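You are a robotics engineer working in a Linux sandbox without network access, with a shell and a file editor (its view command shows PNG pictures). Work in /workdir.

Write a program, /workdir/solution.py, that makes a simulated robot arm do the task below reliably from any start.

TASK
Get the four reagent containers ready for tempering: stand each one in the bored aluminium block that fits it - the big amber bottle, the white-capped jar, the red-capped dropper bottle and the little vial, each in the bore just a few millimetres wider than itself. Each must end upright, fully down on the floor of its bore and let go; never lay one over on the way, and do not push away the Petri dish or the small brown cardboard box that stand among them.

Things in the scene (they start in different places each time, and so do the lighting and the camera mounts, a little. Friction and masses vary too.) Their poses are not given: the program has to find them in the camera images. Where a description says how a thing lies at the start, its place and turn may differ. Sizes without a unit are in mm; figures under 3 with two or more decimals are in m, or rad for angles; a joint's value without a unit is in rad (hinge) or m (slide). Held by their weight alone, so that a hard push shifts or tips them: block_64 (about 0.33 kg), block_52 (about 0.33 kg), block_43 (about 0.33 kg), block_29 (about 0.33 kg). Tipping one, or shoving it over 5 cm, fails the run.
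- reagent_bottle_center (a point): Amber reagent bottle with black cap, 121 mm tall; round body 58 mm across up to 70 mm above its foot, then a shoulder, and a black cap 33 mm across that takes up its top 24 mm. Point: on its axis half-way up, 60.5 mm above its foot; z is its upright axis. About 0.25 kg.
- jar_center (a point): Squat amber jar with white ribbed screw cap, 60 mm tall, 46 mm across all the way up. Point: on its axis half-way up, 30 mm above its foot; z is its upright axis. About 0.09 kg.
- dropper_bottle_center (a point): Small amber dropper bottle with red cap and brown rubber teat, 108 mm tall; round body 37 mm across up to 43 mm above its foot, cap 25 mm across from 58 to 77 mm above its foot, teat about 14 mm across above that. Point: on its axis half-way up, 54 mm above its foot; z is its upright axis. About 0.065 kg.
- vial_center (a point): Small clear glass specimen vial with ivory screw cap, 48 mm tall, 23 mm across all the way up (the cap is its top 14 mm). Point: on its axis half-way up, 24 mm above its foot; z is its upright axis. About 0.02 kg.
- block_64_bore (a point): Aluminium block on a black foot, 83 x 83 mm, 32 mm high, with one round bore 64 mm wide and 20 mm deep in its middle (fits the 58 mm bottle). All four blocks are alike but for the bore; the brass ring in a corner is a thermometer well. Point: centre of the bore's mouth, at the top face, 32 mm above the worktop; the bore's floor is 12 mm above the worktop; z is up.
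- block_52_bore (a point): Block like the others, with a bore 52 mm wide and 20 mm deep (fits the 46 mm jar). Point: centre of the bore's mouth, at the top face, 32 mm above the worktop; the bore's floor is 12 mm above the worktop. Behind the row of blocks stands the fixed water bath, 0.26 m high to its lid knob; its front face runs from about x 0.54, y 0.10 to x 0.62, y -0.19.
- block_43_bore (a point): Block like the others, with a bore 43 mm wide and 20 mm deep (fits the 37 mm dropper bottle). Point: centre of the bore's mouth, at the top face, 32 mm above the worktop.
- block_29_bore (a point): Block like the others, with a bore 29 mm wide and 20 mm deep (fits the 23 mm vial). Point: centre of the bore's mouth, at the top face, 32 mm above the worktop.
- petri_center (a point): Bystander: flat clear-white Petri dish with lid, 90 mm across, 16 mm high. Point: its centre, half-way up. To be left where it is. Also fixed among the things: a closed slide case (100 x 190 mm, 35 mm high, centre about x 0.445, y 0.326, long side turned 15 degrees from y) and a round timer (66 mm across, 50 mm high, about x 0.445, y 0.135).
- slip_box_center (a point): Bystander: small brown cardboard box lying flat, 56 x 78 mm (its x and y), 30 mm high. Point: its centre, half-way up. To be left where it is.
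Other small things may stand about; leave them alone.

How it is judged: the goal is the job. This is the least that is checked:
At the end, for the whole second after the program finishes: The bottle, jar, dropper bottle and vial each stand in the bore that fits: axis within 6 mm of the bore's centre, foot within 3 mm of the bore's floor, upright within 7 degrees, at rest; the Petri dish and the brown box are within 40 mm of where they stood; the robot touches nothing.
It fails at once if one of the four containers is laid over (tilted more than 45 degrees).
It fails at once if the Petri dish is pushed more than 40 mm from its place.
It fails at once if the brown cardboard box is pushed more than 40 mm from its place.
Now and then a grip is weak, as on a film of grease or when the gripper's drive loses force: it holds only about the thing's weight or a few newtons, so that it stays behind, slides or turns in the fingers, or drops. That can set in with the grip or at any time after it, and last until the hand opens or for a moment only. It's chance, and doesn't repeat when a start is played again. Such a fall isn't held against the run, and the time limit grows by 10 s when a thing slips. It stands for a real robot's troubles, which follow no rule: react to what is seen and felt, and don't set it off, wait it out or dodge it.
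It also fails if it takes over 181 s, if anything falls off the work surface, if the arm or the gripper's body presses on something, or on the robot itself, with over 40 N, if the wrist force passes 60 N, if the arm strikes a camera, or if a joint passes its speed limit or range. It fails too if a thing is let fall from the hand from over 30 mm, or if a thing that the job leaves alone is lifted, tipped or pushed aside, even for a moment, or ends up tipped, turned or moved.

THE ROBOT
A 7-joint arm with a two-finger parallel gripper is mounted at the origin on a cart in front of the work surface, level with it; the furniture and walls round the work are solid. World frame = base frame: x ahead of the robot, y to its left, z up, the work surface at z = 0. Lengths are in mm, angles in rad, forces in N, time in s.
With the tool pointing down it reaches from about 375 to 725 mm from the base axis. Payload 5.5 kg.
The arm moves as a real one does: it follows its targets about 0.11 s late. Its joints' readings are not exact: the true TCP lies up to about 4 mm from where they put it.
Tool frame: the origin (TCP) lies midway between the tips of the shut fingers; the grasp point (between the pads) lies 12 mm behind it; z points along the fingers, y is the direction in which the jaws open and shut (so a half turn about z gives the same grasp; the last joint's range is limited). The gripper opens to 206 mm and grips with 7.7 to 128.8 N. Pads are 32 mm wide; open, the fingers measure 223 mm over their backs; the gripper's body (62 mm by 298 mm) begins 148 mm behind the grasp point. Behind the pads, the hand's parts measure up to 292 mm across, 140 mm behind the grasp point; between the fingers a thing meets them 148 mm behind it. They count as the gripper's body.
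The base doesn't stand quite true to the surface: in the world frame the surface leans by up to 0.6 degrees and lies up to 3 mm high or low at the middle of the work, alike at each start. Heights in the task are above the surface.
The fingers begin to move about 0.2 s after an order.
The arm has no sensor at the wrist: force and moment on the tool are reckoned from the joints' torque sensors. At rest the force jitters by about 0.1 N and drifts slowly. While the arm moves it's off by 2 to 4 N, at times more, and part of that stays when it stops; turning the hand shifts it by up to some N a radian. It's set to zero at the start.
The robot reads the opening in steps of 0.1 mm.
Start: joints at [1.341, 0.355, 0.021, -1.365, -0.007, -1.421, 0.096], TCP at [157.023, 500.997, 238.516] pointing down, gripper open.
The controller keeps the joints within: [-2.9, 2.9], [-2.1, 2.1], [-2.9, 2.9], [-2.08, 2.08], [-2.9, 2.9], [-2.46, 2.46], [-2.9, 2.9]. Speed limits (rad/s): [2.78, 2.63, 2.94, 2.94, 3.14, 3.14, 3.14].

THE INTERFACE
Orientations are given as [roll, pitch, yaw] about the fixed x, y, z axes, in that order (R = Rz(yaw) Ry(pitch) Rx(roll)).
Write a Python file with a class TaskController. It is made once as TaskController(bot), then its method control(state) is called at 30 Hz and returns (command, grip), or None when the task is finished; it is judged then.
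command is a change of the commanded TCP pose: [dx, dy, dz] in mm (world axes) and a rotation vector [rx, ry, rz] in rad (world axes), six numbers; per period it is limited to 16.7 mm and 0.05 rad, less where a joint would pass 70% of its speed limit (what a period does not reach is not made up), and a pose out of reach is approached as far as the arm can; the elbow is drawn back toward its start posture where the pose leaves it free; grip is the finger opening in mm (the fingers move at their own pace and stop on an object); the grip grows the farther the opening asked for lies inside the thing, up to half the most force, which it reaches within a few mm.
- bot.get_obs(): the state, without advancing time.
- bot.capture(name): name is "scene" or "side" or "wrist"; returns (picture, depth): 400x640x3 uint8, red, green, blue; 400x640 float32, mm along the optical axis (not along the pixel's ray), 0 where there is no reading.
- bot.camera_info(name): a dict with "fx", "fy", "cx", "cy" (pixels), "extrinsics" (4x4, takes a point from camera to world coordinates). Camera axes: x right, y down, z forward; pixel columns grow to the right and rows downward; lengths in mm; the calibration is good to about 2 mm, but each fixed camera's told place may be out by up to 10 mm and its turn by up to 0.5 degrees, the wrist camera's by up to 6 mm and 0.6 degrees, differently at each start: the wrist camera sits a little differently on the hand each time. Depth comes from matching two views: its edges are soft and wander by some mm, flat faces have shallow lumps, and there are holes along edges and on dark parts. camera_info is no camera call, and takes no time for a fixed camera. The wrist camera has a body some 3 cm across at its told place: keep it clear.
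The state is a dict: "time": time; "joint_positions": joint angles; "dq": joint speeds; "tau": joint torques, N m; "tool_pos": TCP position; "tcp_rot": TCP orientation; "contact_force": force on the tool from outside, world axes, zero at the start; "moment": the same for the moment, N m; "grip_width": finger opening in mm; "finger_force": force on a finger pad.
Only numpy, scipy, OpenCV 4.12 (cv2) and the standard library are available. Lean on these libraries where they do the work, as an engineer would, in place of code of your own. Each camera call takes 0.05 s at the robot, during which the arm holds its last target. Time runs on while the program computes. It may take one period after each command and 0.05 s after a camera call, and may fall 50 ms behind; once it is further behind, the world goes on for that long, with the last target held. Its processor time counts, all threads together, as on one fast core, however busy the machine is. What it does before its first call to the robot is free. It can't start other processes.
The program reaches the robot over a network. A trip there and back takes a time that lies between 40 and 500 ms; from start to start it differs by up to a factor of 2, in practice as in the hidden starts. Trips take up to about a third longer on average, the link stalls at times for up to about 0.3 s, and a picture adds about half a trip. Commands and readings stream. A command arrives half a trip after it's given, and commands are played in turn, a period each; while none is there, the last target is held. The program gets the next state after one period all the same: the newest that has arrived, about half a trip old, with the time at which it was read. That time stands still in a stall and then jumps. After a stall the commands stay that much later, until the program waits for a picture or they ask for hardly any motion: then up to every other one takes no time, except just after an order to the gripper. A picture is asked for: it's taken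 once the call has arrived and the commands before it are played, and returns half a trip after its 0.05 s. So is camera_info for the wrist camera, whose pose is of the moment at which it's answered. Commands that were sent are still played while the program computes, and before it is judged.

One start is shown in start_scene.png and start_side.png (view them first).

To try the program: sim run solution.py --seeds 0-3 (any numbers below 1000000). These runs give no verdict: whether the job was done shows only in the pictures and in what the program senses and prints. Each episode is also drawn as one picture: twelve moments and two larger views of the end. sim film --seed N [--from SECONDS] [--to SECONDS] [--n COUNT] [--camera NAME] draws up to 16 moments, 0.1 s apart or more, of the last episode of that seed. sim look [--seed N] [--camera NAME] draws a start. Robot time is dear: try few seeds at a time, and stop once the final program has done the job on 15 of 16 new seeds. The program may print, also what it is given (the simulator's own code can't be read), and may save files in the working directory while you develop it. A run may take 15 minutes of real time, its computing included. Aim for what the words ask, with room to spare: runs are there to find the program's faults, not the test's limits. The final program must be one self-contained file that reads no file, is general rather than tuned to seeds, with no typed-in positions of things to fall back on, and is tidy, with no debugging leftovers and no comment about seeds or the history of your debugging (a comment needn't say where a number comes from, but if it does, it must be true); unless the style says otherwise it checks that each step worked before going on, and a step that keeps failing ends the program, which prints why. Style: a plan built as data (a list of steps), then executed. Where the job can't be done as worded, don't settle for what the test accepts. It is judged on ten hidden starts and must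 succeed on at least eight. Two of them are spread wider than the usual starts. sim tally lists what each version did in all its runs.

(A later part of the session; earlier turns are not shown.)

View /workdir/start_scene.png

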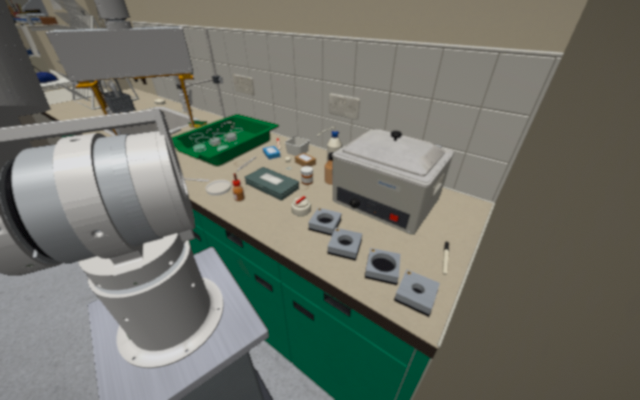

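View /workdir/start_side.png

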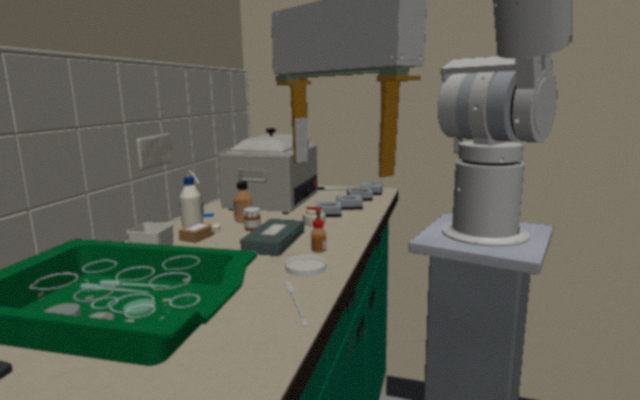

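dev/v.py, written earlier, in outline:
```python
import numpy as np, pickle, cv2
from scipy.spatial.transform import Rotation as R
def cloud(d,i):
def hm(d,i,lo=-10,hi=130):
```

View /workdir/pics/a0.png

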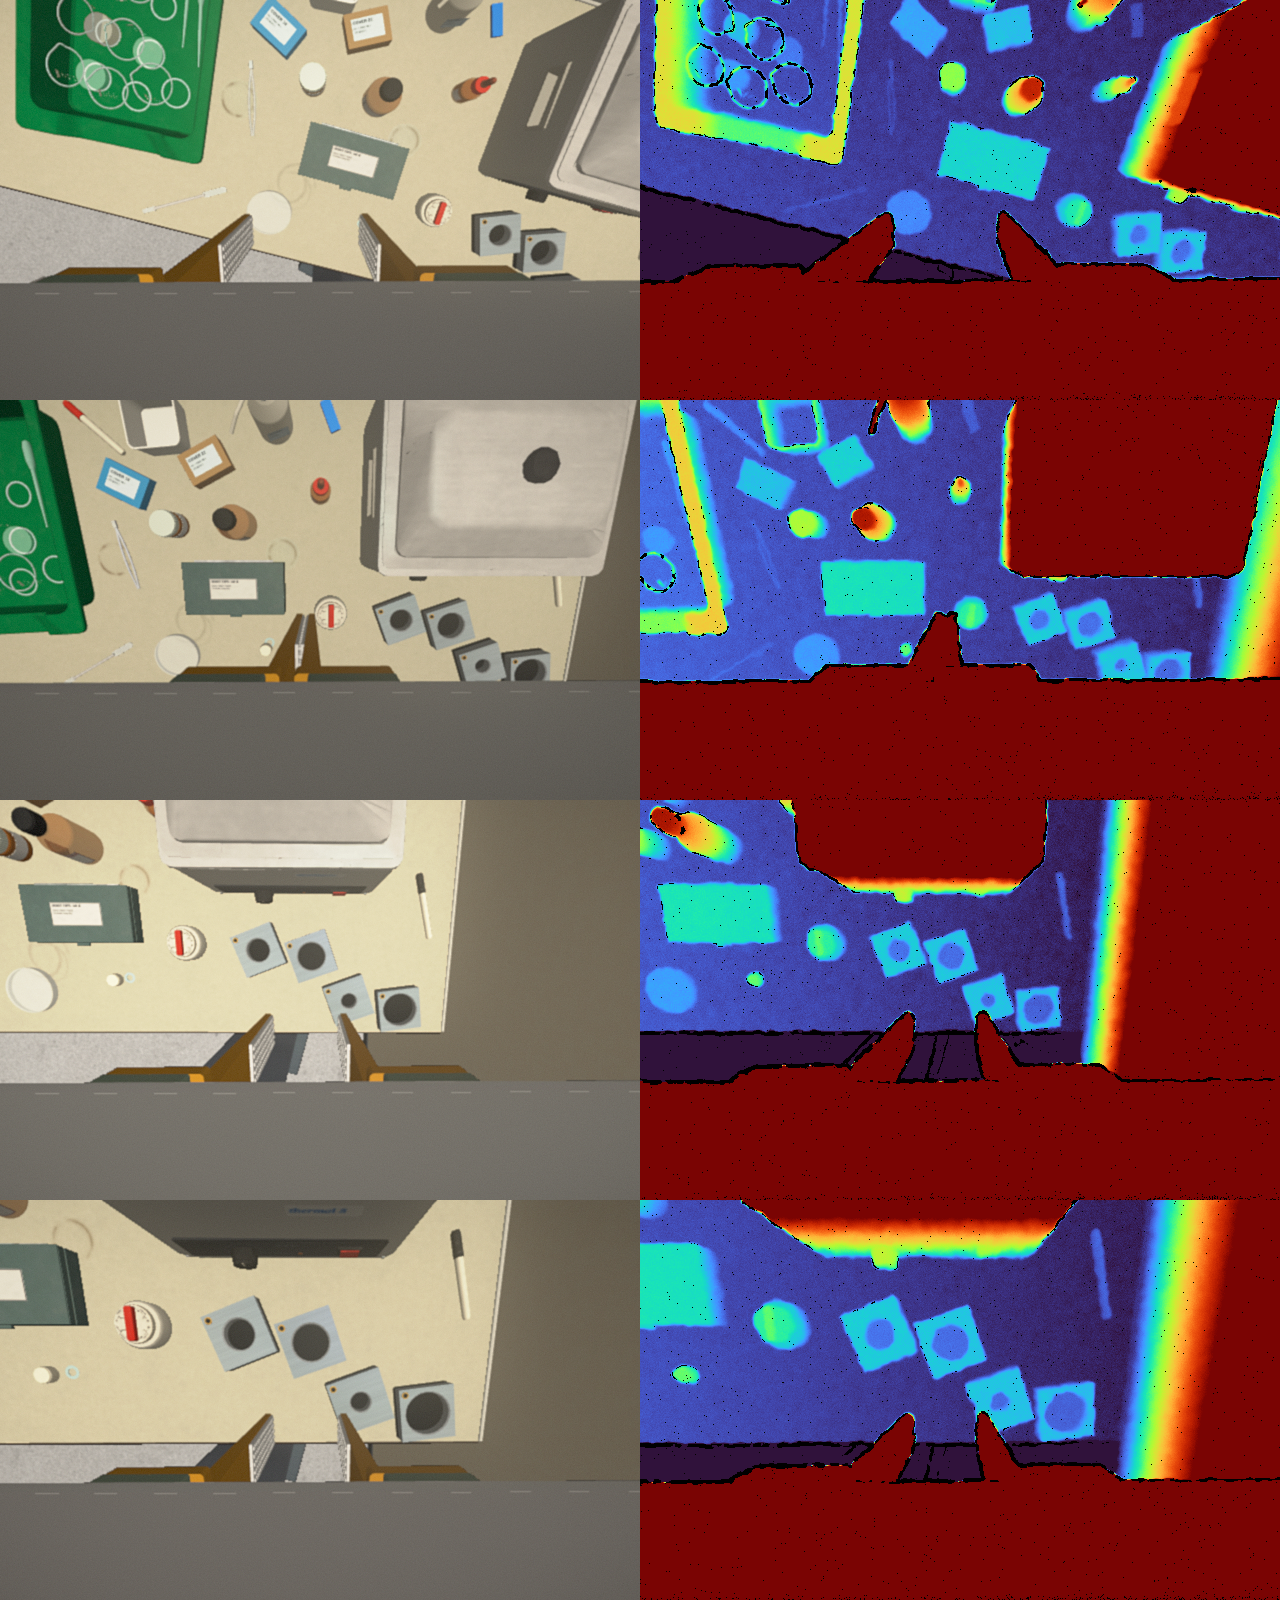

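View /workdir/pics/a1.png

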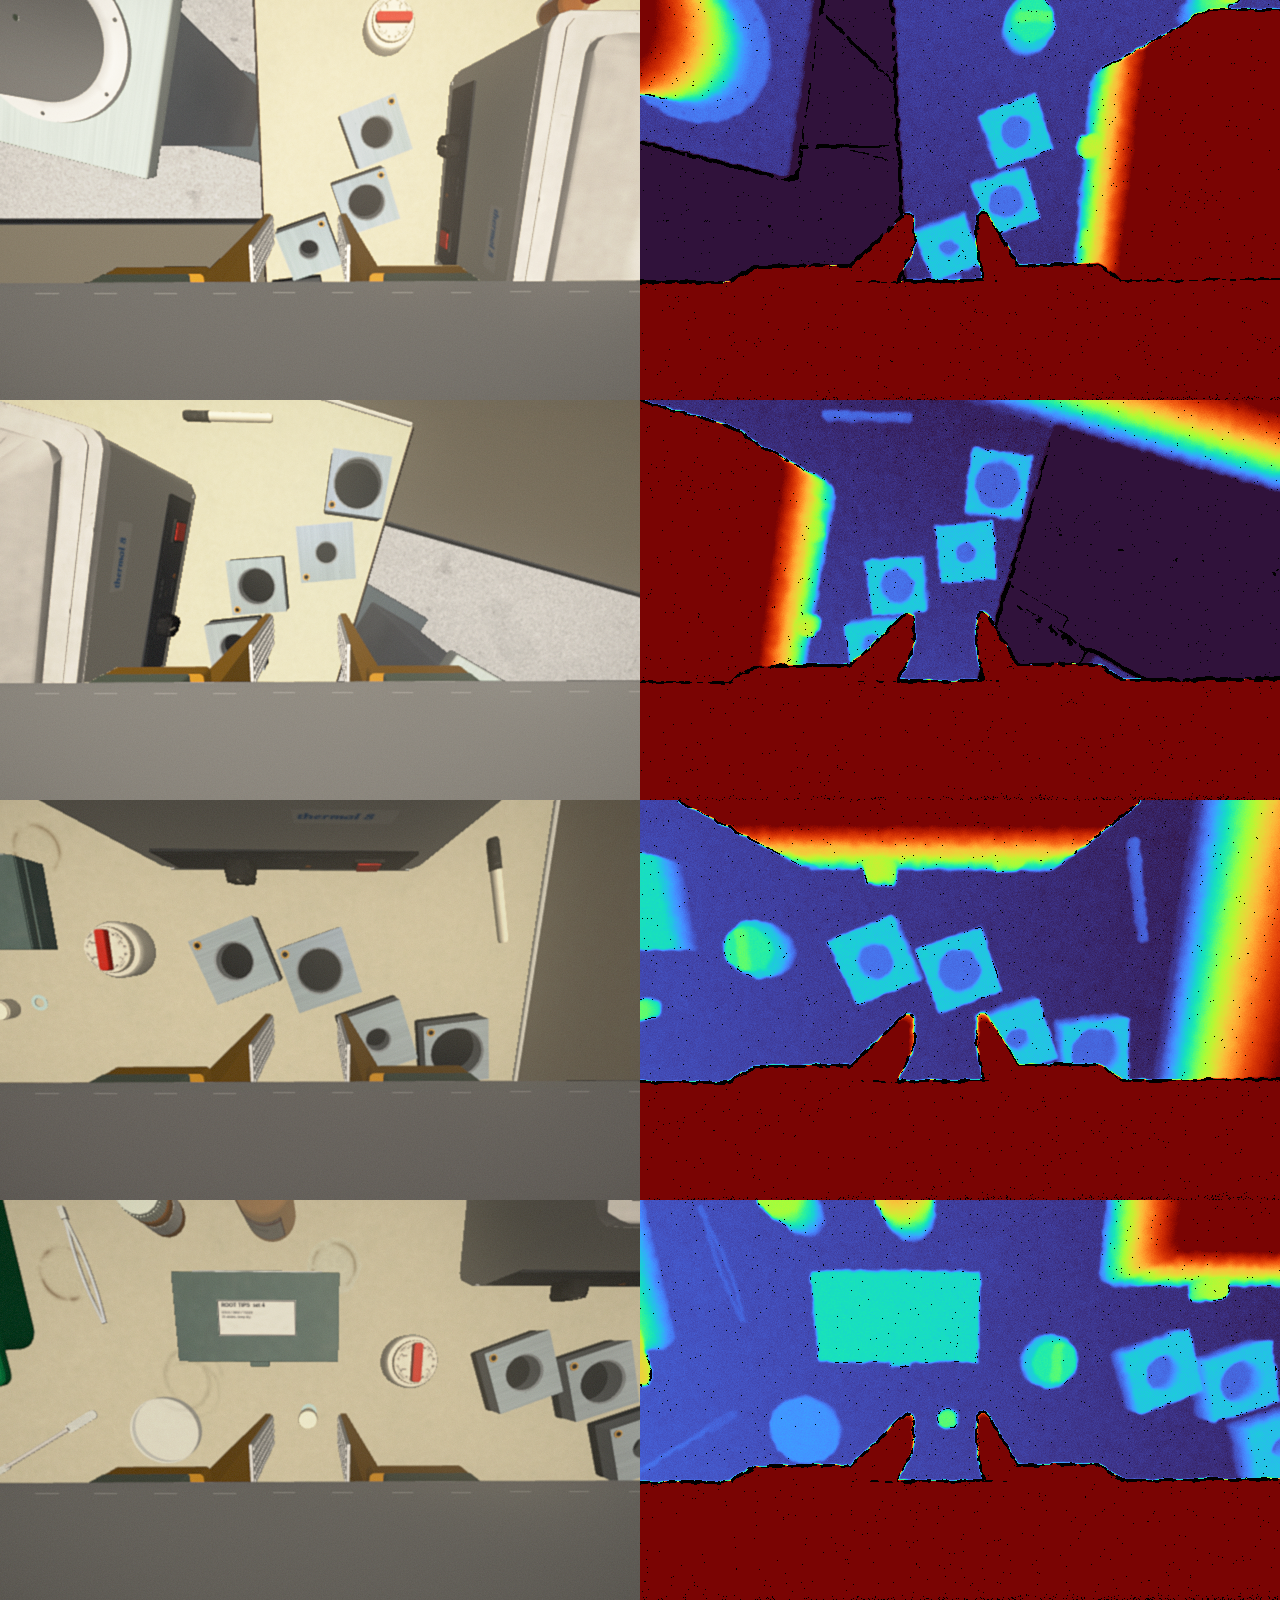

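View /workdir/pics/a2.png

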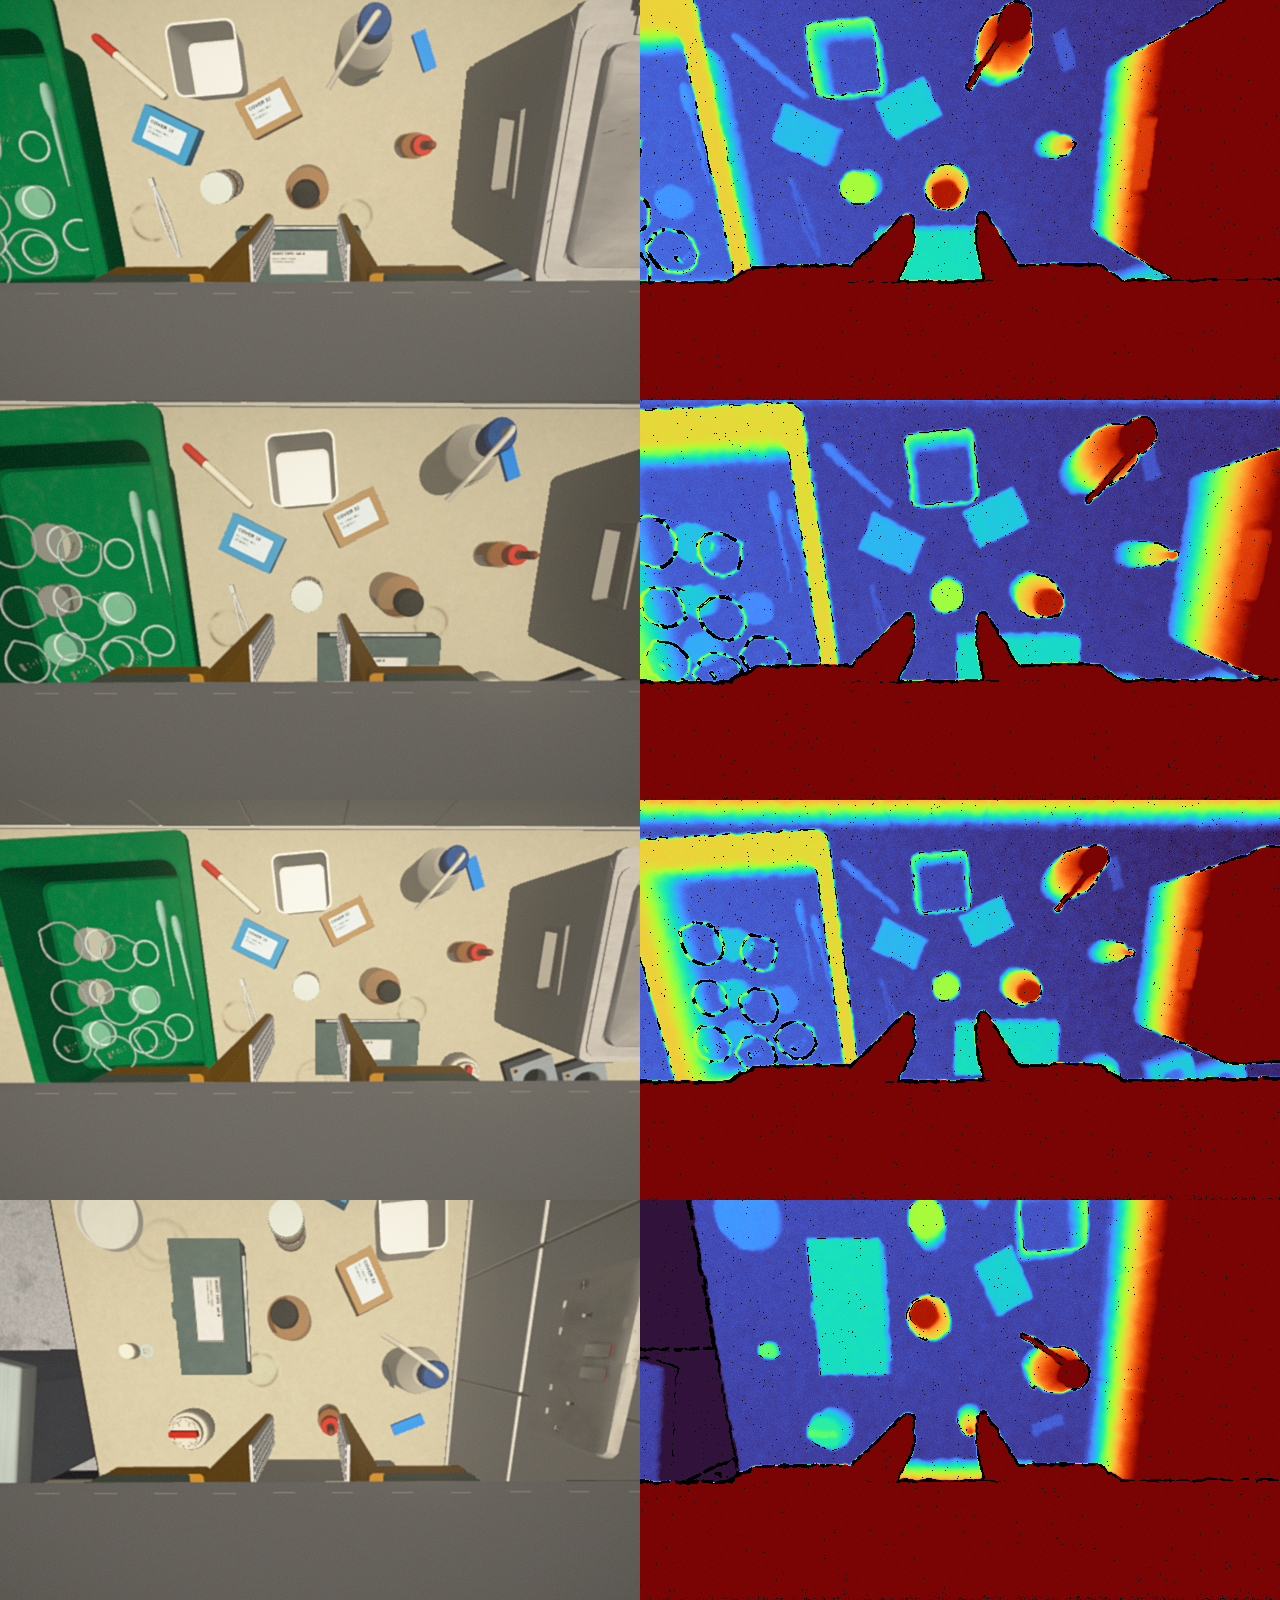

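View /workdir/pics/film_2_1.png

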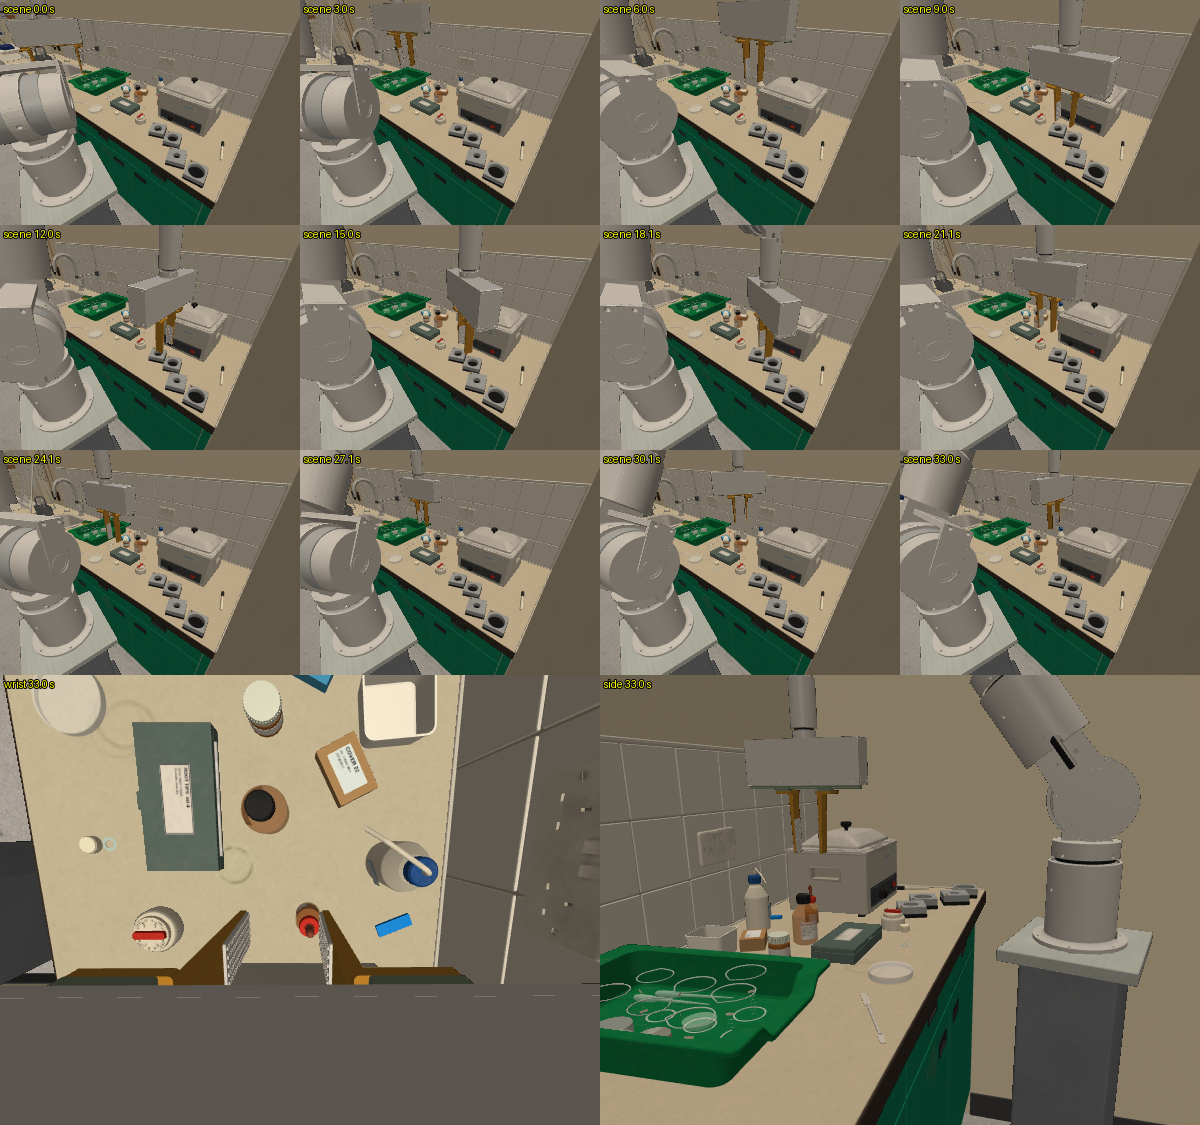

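```bash
cd /workdir; cat > dev/a3.py <<'E'
from v import *
from scipy.optimize import least_squares
log,V=pickle.load(open('data/p1.pkl','rb'))
Q=np.array([l[0]['joint_positions'] for l in log]);P=np.array([l[0]['tool_pos'] for l in log]);RR=R.from_euler('xyz',[l[0]['tcp_rot'] for l in log])
import itertools
def fk(q,p,sg):
    n=len(q);M=R.identity(n);x=np.zeros((n,3));L=[p[0],0,p[1],0,p[2],0,p[3]]
    for j in range(7):
        M=M*R.from_euler('z' if j%2==0 else 'y',sg[j]*q[:,j]); x=x+M.apply([p[4+j//2] if j in(0,2,4) else 0,0,L[j]])
    return x,M
best=[]
for s in [(1,1,a,-1,b,-1,c) for a in(1,-1) for b in (1,-1) for c in (1,-1)]:
    r=least_squares(lambda p:(fk(Q[::10],p,s)[0]-P[::10]).ravel(),[300,400,400,400,0,0,0]);M=fk(Q[::10],r.x,s)[1]
    print(s,r.x,np.sqrt(2*r.cost/len(Q[::10])),(M.inv()*RR[::10]).as_rotvec().std(0))
for l in log[30:260:3]:
    st=l[0];print(round(st['time'],2),l[1],st['tool_pos']-l[1],(R.from_euler('xyz',st['tcp_rot'])*R.from_rotvec(l[2]).inv()).as_rotvec(degrees=True),st['contact_force'],l[3],round(st['grip_width'],1))
for v in V: print(v[4]['tool_pos'],v[4]['tool_pos']-v[3]['tool_pos'],v[4]['tcp_rot'])
# fingers in tool frame
st=V[3][4];T=np.eye(4);T[:3,:3]=R.from_euler('xyz',st['tcp_rot']).as_matrix();T[:3,3]=st['tool_pos']
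X=np.linalg.inv(T)@V[3][2]['extrinsics']
ims=[]
for k in (1,2,3,7):
    im,d,i=V[k][:3];p=cloud(d,dict(i,extrinsics=X))[d>0];p=p[(p[:,2]<15)&(p[:,2]>-190)&(abs(p[:,1])<120)]
    a=np.zeros((660,960,3),np.uint8)
    for x,y,z in p:
        a[int((z+190)*3),int((y+120)*3)]=255
        if abs(x)<38:a[int((z+190)*3),int((x+40)*3)+720]=(255,255,0) if y>0 else (0,255,255)
    for y in range(-120,120,20):cv2.line(a,((y+120)*3,600),((y+120)*3,660),(0,0,255))
    for z in range(-180,20,20):cv2.line(a,(0,(z+190)*3),(960,(z+190)*3),(0,0,90))
    cv2.line(a,(840,0),(840,660),(0,0,255));cv2.line(a,(360,0),(360,660),(0,0,255));ims.append(a)
cv2.imwrite('pics/a.png',np.vstack([np.hstack(ims[:2]),np.hstack(ims[2:])]))
cv2.imwrite('pics/b.png',np.vstack([cv2.resize(V[k][0][190:290,200:420,::-1],None,fx=5,fy=5,interpolation=cv2.INTER_CUBIC) for k in (2,3)]))
E
python3 dev/a3.py
```

View /workdir/pics/a.png

View /workdir/pics/b.png

```text
(1, 1, 1, -1, 1, -1, 1) [ -8.985 579.153 398.318 266.137 -97.162  13.827 -39.26 ] 46.7457293859473 [0.    0.    2.823]
(1, 1, 1, -1, 1, -1, -1) [ -8.988 579.153 398.318 266.134 -97.162  13.827 -39.26 ] 46.74572938594582 [0.    0.    2.133]
(1, 1, 1, -1, -1, -1, 1) [-357.546  549.957  449.978 -160.811 -197.21    80.057  -21.609] 43.74428639076641 [0.138 0.193 3.   ]
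(1, 1, 1, -1, -1, -1, -1) [-357.546  549.957  449.978 -160.811 -197.21    80.057  -21.609] 43.74428639076637 [0.    0.186 2.108]
(1, 1, -1, -1, 1, -1, 1) [-340.416  442.9    104.273  -84.661  540.707 -319.853   25.225] 75.76182817836569 [0.127 0.123 2.709]
(1, 1, -1, -1, 1, -1, -1) [-340.416  442.9    104.273  -84.661  540.707 -319.853   25.225] 75.76182817836566 [0.041 0.184 2.162]
(1, 1, -1, -1, -1, -1, 1) [-1609.94    441.874    88.777 -1342.981   570.524  -335.752    22.03 ] 75.65944429276472 [0.005 0.006 2.709]
(1, 1, -1, -1, -1, -1, -1) [-1609.939   441.874    88.777 -1342.98    570.524  -335.752    22.03 ] 75.65944429276445 [0.    0.007 2.147]
1.27 [297.278 403.421 280.885] [-38.776  26.91  -11.683] [ 0.01  -0.056  8.222] [-1.368  1.154 -0.145] 100 100.0
1.38 [315.008 391.147 286.288] [-36.685  25.252 -10.701] [ 0.04  -0.078  7.777] [-1.905  0.389  0.322] 100 100.0
1.47 [330.709 380.277 291.073] [-34.639  23.863  -8.778] [ 0.17  -0.164  7.364] [-1.868  0.322 -0.945] 100 100.0
1.57 [343.706 371.28  295.034] [-29.354  20.42   -5.476] [ 0.34  -0.291  6.298] [-1.245  0.673 -0.082] 100 100.0
1.68 [353.322 364.623 297.965] [-21.371  14.999  -2.596] [ 0.387 -0.35   4.666] [-1.803  0.152 -0.388] 100 100.0
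1.77 [358.881 360.774 299.659] [-14.554  10.252  -0.775] [ 0.364 -0.352  3.257] [-2.437 -0.47  -0.226] 100 100.0
1.88 [360. 360. 300.] [-5.107  3.885  1.007] [ 0.266 -0.279  1.277] [-2.952  0.235  0.075] 100 100.0
1.97 [360. 360. 300.] [ 0.496 -0.24   1.477] [ 0.148 -0.216  0.085] [-2.011  0.703  0.725] 100 100.0
2.08 [360. 360. 300.] [ 2.049 -1.747  1.176] [ 0.101 -0.11  -0.4  ] [-1.913 -0.328  1.037] 100 100.0
2.17 [360. 360. 300.] [0.248 1.079 0.625] [ 0.19   0.027 -0.171] [-2.39  -0.299 -0.116] 100 100.0
2.61 [362.021 356.969 300.   ] [-2.383  3.715 -0.277] [-0.019  0.04   0.276] [-2.545  1.096 -0.649] 0 100.0
2.71 [367.647 348.53  300.   ] [-7.72  11.9    0.249] [ 0.012 -0.01   0.956] [-2.92   1.571 -0.641] 0 100.0
2.81 [376.222 335.667 300.   ] [-14.836  22.299   0.467] [ 0.001 -0.014  1.766] [-3.544  2.824 -0.694] 0 100.0
2.91 [387.091 319.363 300.   ] [-21.87   31.328   0.327] [-0.051  0.074  2.656] [-4.357  2.496 -0.53 ] 0 86.0
3.0 [399.599 300.601 300.   ] [-28.259  39.335   0.078] [-0.126  0.182  3.5  ] [-4.472  2.001 -0.419] 0 64.0
3.11 [413.091 280.364 300.   ] [-29.333  41.756   0.203] [-0.181  0.09   3.733] [-3.398  1.815 -0.726] 0 36.5
3.2 [426.909 259.636 300.   ] [-30.727  43.924   0.522] [-0.3   -0.007  3.937] [-2.668  1.045  0.139] 0 12.9
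3.31 [440.401 239.399 300.   ] [-29.441  41.662   0.815] [-0.342 -0.044  3.758] [-3.57   1.521  0.142] 0 1.3
3.41 [452.909 220.637 300.   ] [-29.101  39.044   1.125] [-0.303 -0.026  3.558] [-2.906  1.287  0.619] 0 0.4
3.51 [463.778 204.333 300.   ] [-27.189  34.169   1.592] [-0.243 -0.069  3.158] [-2.817  1.681 -0.854] 0 0.4
3.61 [472.353 191.47  300.   ] [-22.208  28.205   2.048] [-0.16  -0.215  2.583] [-2.379  1.136 -0.831] 0 0.4
3.71 [477.979 183.031 300.   ] [-15.215  20.36    2.171] [-0.096 -0.374  1.841] [-2.729  0.965 -1.352] 0 0.4
3.81 [480. 180. 300.] [-7.525  9.47   2.116] [-0.1   -0.435  0.876] [-3.358  1.786 -1.392] 0 0.4
3.91 [480. 180. 300.] [-1.614 -0.74   2.026] [-0.119 -0.355 -0.063] [-3.397  0.569  0.322] 0 0.4
4.01 [480. 180. 300.] [ 1.265 -4.628  1.692] [-0.109 -0.289 -0.492] [-3.222 -0.071  0.369] 0 0.4
4.11 [480. 180. 300.] [ 0.778 -1.426  0.998] [ 0.029 -0.163 -0.166] [-2.775  0.646 -0.67 ] 0 0.4
4.21 [480. 180. 300.] [0.034 2.771 0.342] [ 0.189 -0.056  0.191] [-2.922 -0.057 -0.581] 0 0.4
4.31 [480. 180. 300.] [ 0.23   4.101 -0.031] [ 0.227 -0.017  0.237] [-3.18   0.236 -0.257] 0 0.4
4.41 [480. 180. 300.] [ 0.759  2.702 -0.582] [0.074 0.008 0.15 ] [-3.58   0.623 -0.467] 0 0.4
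4.84 [479.943 179.716 300.   ] [0.076 0.827 0.441] [ 0.038 -0.033  0.009] [-3.606  0.702 -1.084] 60 0.4
4.93 [479.125 175.627 300.   ] [0.915 4.869 0.444] [ 0.033 -0.035  0.007] [-3.654  0.706 -0.956] 60 0.4
5.04 [477.422 167.109 300.   ] [ 2.559 12.793  0.435] [-0.001 -0.034 -0.02 ] [-3.327  1.723 -0.547] 60 0.4
5.14 [474.944 154.718 300.   ] [ 3.513 21.702  0.28 ] [-0.053  0.074  0.011] [-2.097  3.013  0.568] 60 2.2
5.23 [471.801 139.005 300.   ] [ 3.718 29.988  0.069] [-0.095  0.247  0.113] [-2.752  3.479  0.563] 60 20.1
5.34 [468.105 120.525 300.   ] [ 5.12  37.401 -0.122] [0.007 0.188 0.264] [-2.865  2.94   0.425] 60 47.0
5.44 [463.966  99.831 300.   ] [ 6.972 43.806  0.073] [0.045 0.098 0.337] [-2.983  1.914  0.841] 60 58.4
5.54 [459.495  77.476 300.   ] [ 8.311 46.707  0.383] [-0.01   0.038  0.2  ] [-1.652  1.75  -0.026] 60 59.8
5.64 [454.803  54.015 300.   ] [ 8.867 48.993  0.472] [-0.06   0.033  0.148] [-3.452  1.399 -0.095] 60 60.0
5.74 [450.  30. 300.] [ 9.174 50.579  0.528] [-0.099  0.03   0.154] [-2.965  1.494  0.858] 60 60.0
5.84 [445.197   5.985 300.   ] [ 9.283 50.891  0.616] [-0.145  0.024  0.15 ] [-2.834  1.334  0.111] 60 60.0
5.93 [440.505 -17.476 300.   ] [ 9.54  51.949  0.71 ] [-0.192  0.02   0.134] [-3.248  2.335  0.075] 60 60.0
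6.04 [436.034 -39.831 300.   ] [ 8.717 47.655  0.835] [-0.255  0.02   0.112] [-2.251  0.98   0.281] 60 60.0
6.13 [431.895 -60.525 300.   ] [ 8.414 46.123  0.932] [-0.317  0.028  0.088] [-3.114  1.575 -0.714] 60 60.0
6.24 [428.199 -79.005 300.   ] [ 7.036 40.016  0.949] [-0.317  0.044  0.05 ] [-3.482  1.535  0.365] 60 60.0
6.34 [425.056 -94.718 300.   ] [ 5.843 34.686  0.954] [-0.312  0.057  0.011] [-3.866  0.917 -0.62 ] 60 60.0
6.43 [ 422.578 -107.109  300.   ] [ 4.726 29.59   1.013] [-0.31   0.061 -0.03 ] [-2.803  1.628 -0.21 ] 60 60.0
6.54 [ 420.875 -115.627  300.   ] [ 2.33 20.37  1.16] [-0.295  0.057 -0.083] [-1.674  1.155 -0.258] 60 60.0
6.64 [ 420.057 -119.716  300.   ] [-0.17  11.577  1.195] [-0.264  0.055 -0.135] [-1.673  0.84   0.376] 60 60.0
6.74 [ 420. -120.  300.] [-2.41   3.651  1.043] [-0.124  0.031 -0.205] [-2.61   0.792  0.148] 60 60.0
6.84 [ 420. -120.  300.] [-3.355 -1.701  1.321] [-0.096 -0.029 -0.387] [-2.701  1.116 -0.207] 60 60.0
6.94 [ 420. -120.  300.] [-2.436 -2.458  1.343] [-0.067 -0.083 -0.39 ] [-2.363  1.182  0.324] 60 60.0
7.38 [ 419.899 -120.     299.342] [1.481 1.605 1.021] [ 0.132 -0.112  0.074] [-3.052 -0.531  0.599] 60 60.0
7.47 [ 418.519 -120.     290.37 ] [ 2.762  1.131 10.057] [ 0.075 -0.1    0.061] [-3.325 -0.167  0.383] 60 60.0
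7.58 [ 415.888 -120.     273.274] [ 5.905  0.365 26.417] [ 0.008 -0.171  0.009] [-3.61   0.178  2.601] 60 60.0
7.67 [ 412.477 -120.     251.1  ] [10.227 -0.479 41.924] [-0.073 -0.337 -0.015] [-1.408 -0.503  3.289] 60 60.0
7.78 [ 408.753 -120.     226.894] [10.655 -0.435 48.134] [-0.042 -0.25  -0.104] [-1.613  0.28   3.577] 60 60.0
7.88 [ 405.185 -120.     203.704] [ 9.208 -0.505 48.883] [-0.026 -0.087 -0.155] [-1.873  0.062  0.994] 60 60.0
7.97 [ 402.242 -120.     184.576] [ 7.524 -0.766 44.913] [-0.072 -0.135 -0.088] [-1.372 -0.301  1.681] 60 60.0
8.07 [ 400.394 -120.     172.558] [ 5.358 -1.619 36.415] [-0.174 -0.166 -0.04 ] [-3.347  0.85   1.411] 60 60.0
8.18 [ 400. -120.  170.] [ 1.297 -1.657 17.363] [-0.192 -0.035 -0.012] [-2.     0.22   0.508] 60 60.0
8.28 [ 400. -120.  170.] [-1.996 -0.957  4.265] [-0.154  0.166  0.028] [-3.93  0.02 -0.8 ] 60 60.0
8.37 [ 400. -120.  170.] [-2.323 -0.378  0.259] [-0.099  0.171  0.03 ] [-3.967 -0.373  0.162] 60 60.0
8.47 [ 400. -120.  170.] [-1.493 -0.358  0.193] [-0.092  0.071  0.014] [-3.363  0.026  1.075] 60 60.0
8.92 [ 400. -120.  170.] [-0.199  0.173  0.005] [-0.011  0.018 -0.423] [-4.185 -0.093  0.913] 60 60.0
9.02 [ 400. -120.  170.] [-0.03   0.123  0.087] [-0.012  0.002 -1.783] [-4.269 -0.121  0.542] 60 60.0
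9.12 [ 400. -120.  170.] [ 0.323  0.416 -0.064] [ 0.028  0.003 -3.53 ] [-4.32  -0.712  0.809] 60 60.0
9.22 [ 400. -120.  170.] [ 1.241  1.179 -0.09 ] [ 0.113 -0.035 -5.062] [-3.882 -0.519  0.976] 60 60.0
9.32 [ 400. -120.  170.] [2.611 1.959 0.608] [ 0.221 -0.181 -6.504] [-4.037  0.455  0.331] 60 60.0
9.42 [ 400. -120.  170.] [3.432 2.335 1.134] [ 0.289 -0.277 -7.791] [-3.713 -0.031 -0.234] 60 60.0
9.51 [ 400. -120.  170.] [3.298 2.211 1.142] [ 0.285 -0.264 -9.185] [-3.231 -0.434  0.213] 60 60.0
9.62 [ 400. -120.  170.] [3.362 2.197 1.013] [ 0.292 -0.272 -9.793] [-2.711  0.35   0.64 ] 60 60.0
9.72 [ 400. -120.  170.] [3.332 2.202 1.005] [  0.3    -0.264 -10.542] [-2.313  0.451  0.806] 60 60.0
9.81 [ 400. -120.  170.] [3.343 2.223 1.017] [  0.31   -0.259 -11.845] [-3.27  -0.355  0.777] 60 60.0
9.92 [ 400. -120.  170.] [3.342 2.164 1.034] [  0.312  -0.257 -11.966] [-3.119 -0.142 -0.357] 60 60.0
10.02 [ 400. -120.  170.] [3.333 2.188 1.026] [  0.319  -0.25  -12.239] [-2.164 -0.378 -0.615] 60 60.0
10.12 [ 400. -120.  170.] [3.321 2.206 1.022] [  0.325  -0.244 -12.328] [-1.241 -0.287  0.098] 60 60.0
10.22 [ 400. -120.  170.] [3.313 2.204 1.025] [  0.33   -0.239 -12.242] [ 0.232 -0.846 -0.5  ] 60 60.0
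[156.878 500.622 238.099] [0.001 0.001 0.   ] [-3.142  0.001  1.267]
[359.416 360.868 298.993] [ 0.151 -1.218  0.051] [3.142 0.002 0.524]
[480.006 180.564 300.438] [ 0.05  -0.081  0.346] [-3.141 -0.001  0.262]
[ 421.45  -118.093  300.329] [-0.031 -0.549 -0.013] [-3.139 -0.003  0.263]
[ 399.538 -119.744  169.854] [ 0.252  0.278 -0.075] [-3.141  0.001  0.263]
[ 400.288 -119.548  170.843] [0.058 0.42  0.009] [ 3.14  -0.001  1.832]
[ 400.353 -119.53   170.456] [-0.073 -0.005  0.034] [-3.141 -0.001 -1.048]
[ 428.111 -100.584   99.776] [0.441 0.833 0.026] [3.141 0.003 0.262]
[350.996 240.199 111.618] [-0.166  0.512  0.048] [ 3.141 -0.004  0.262]
[539.992 330.46  179.842] [ 0.221 -0.062  0.768] [ 3.142 -0.     0.262]
[519.944 451.135 180.661] [ 0.614 -0.939  0.088] [-3.141 -0.001  0.263]
[519.284 449.236 259.297] [-0.039  0.128 -0.035] [3.139 0.002 0.262]
[619.882 239.932 200.155] [0.502 1.393 0.517] [-3.141 -0.     1.833]
```

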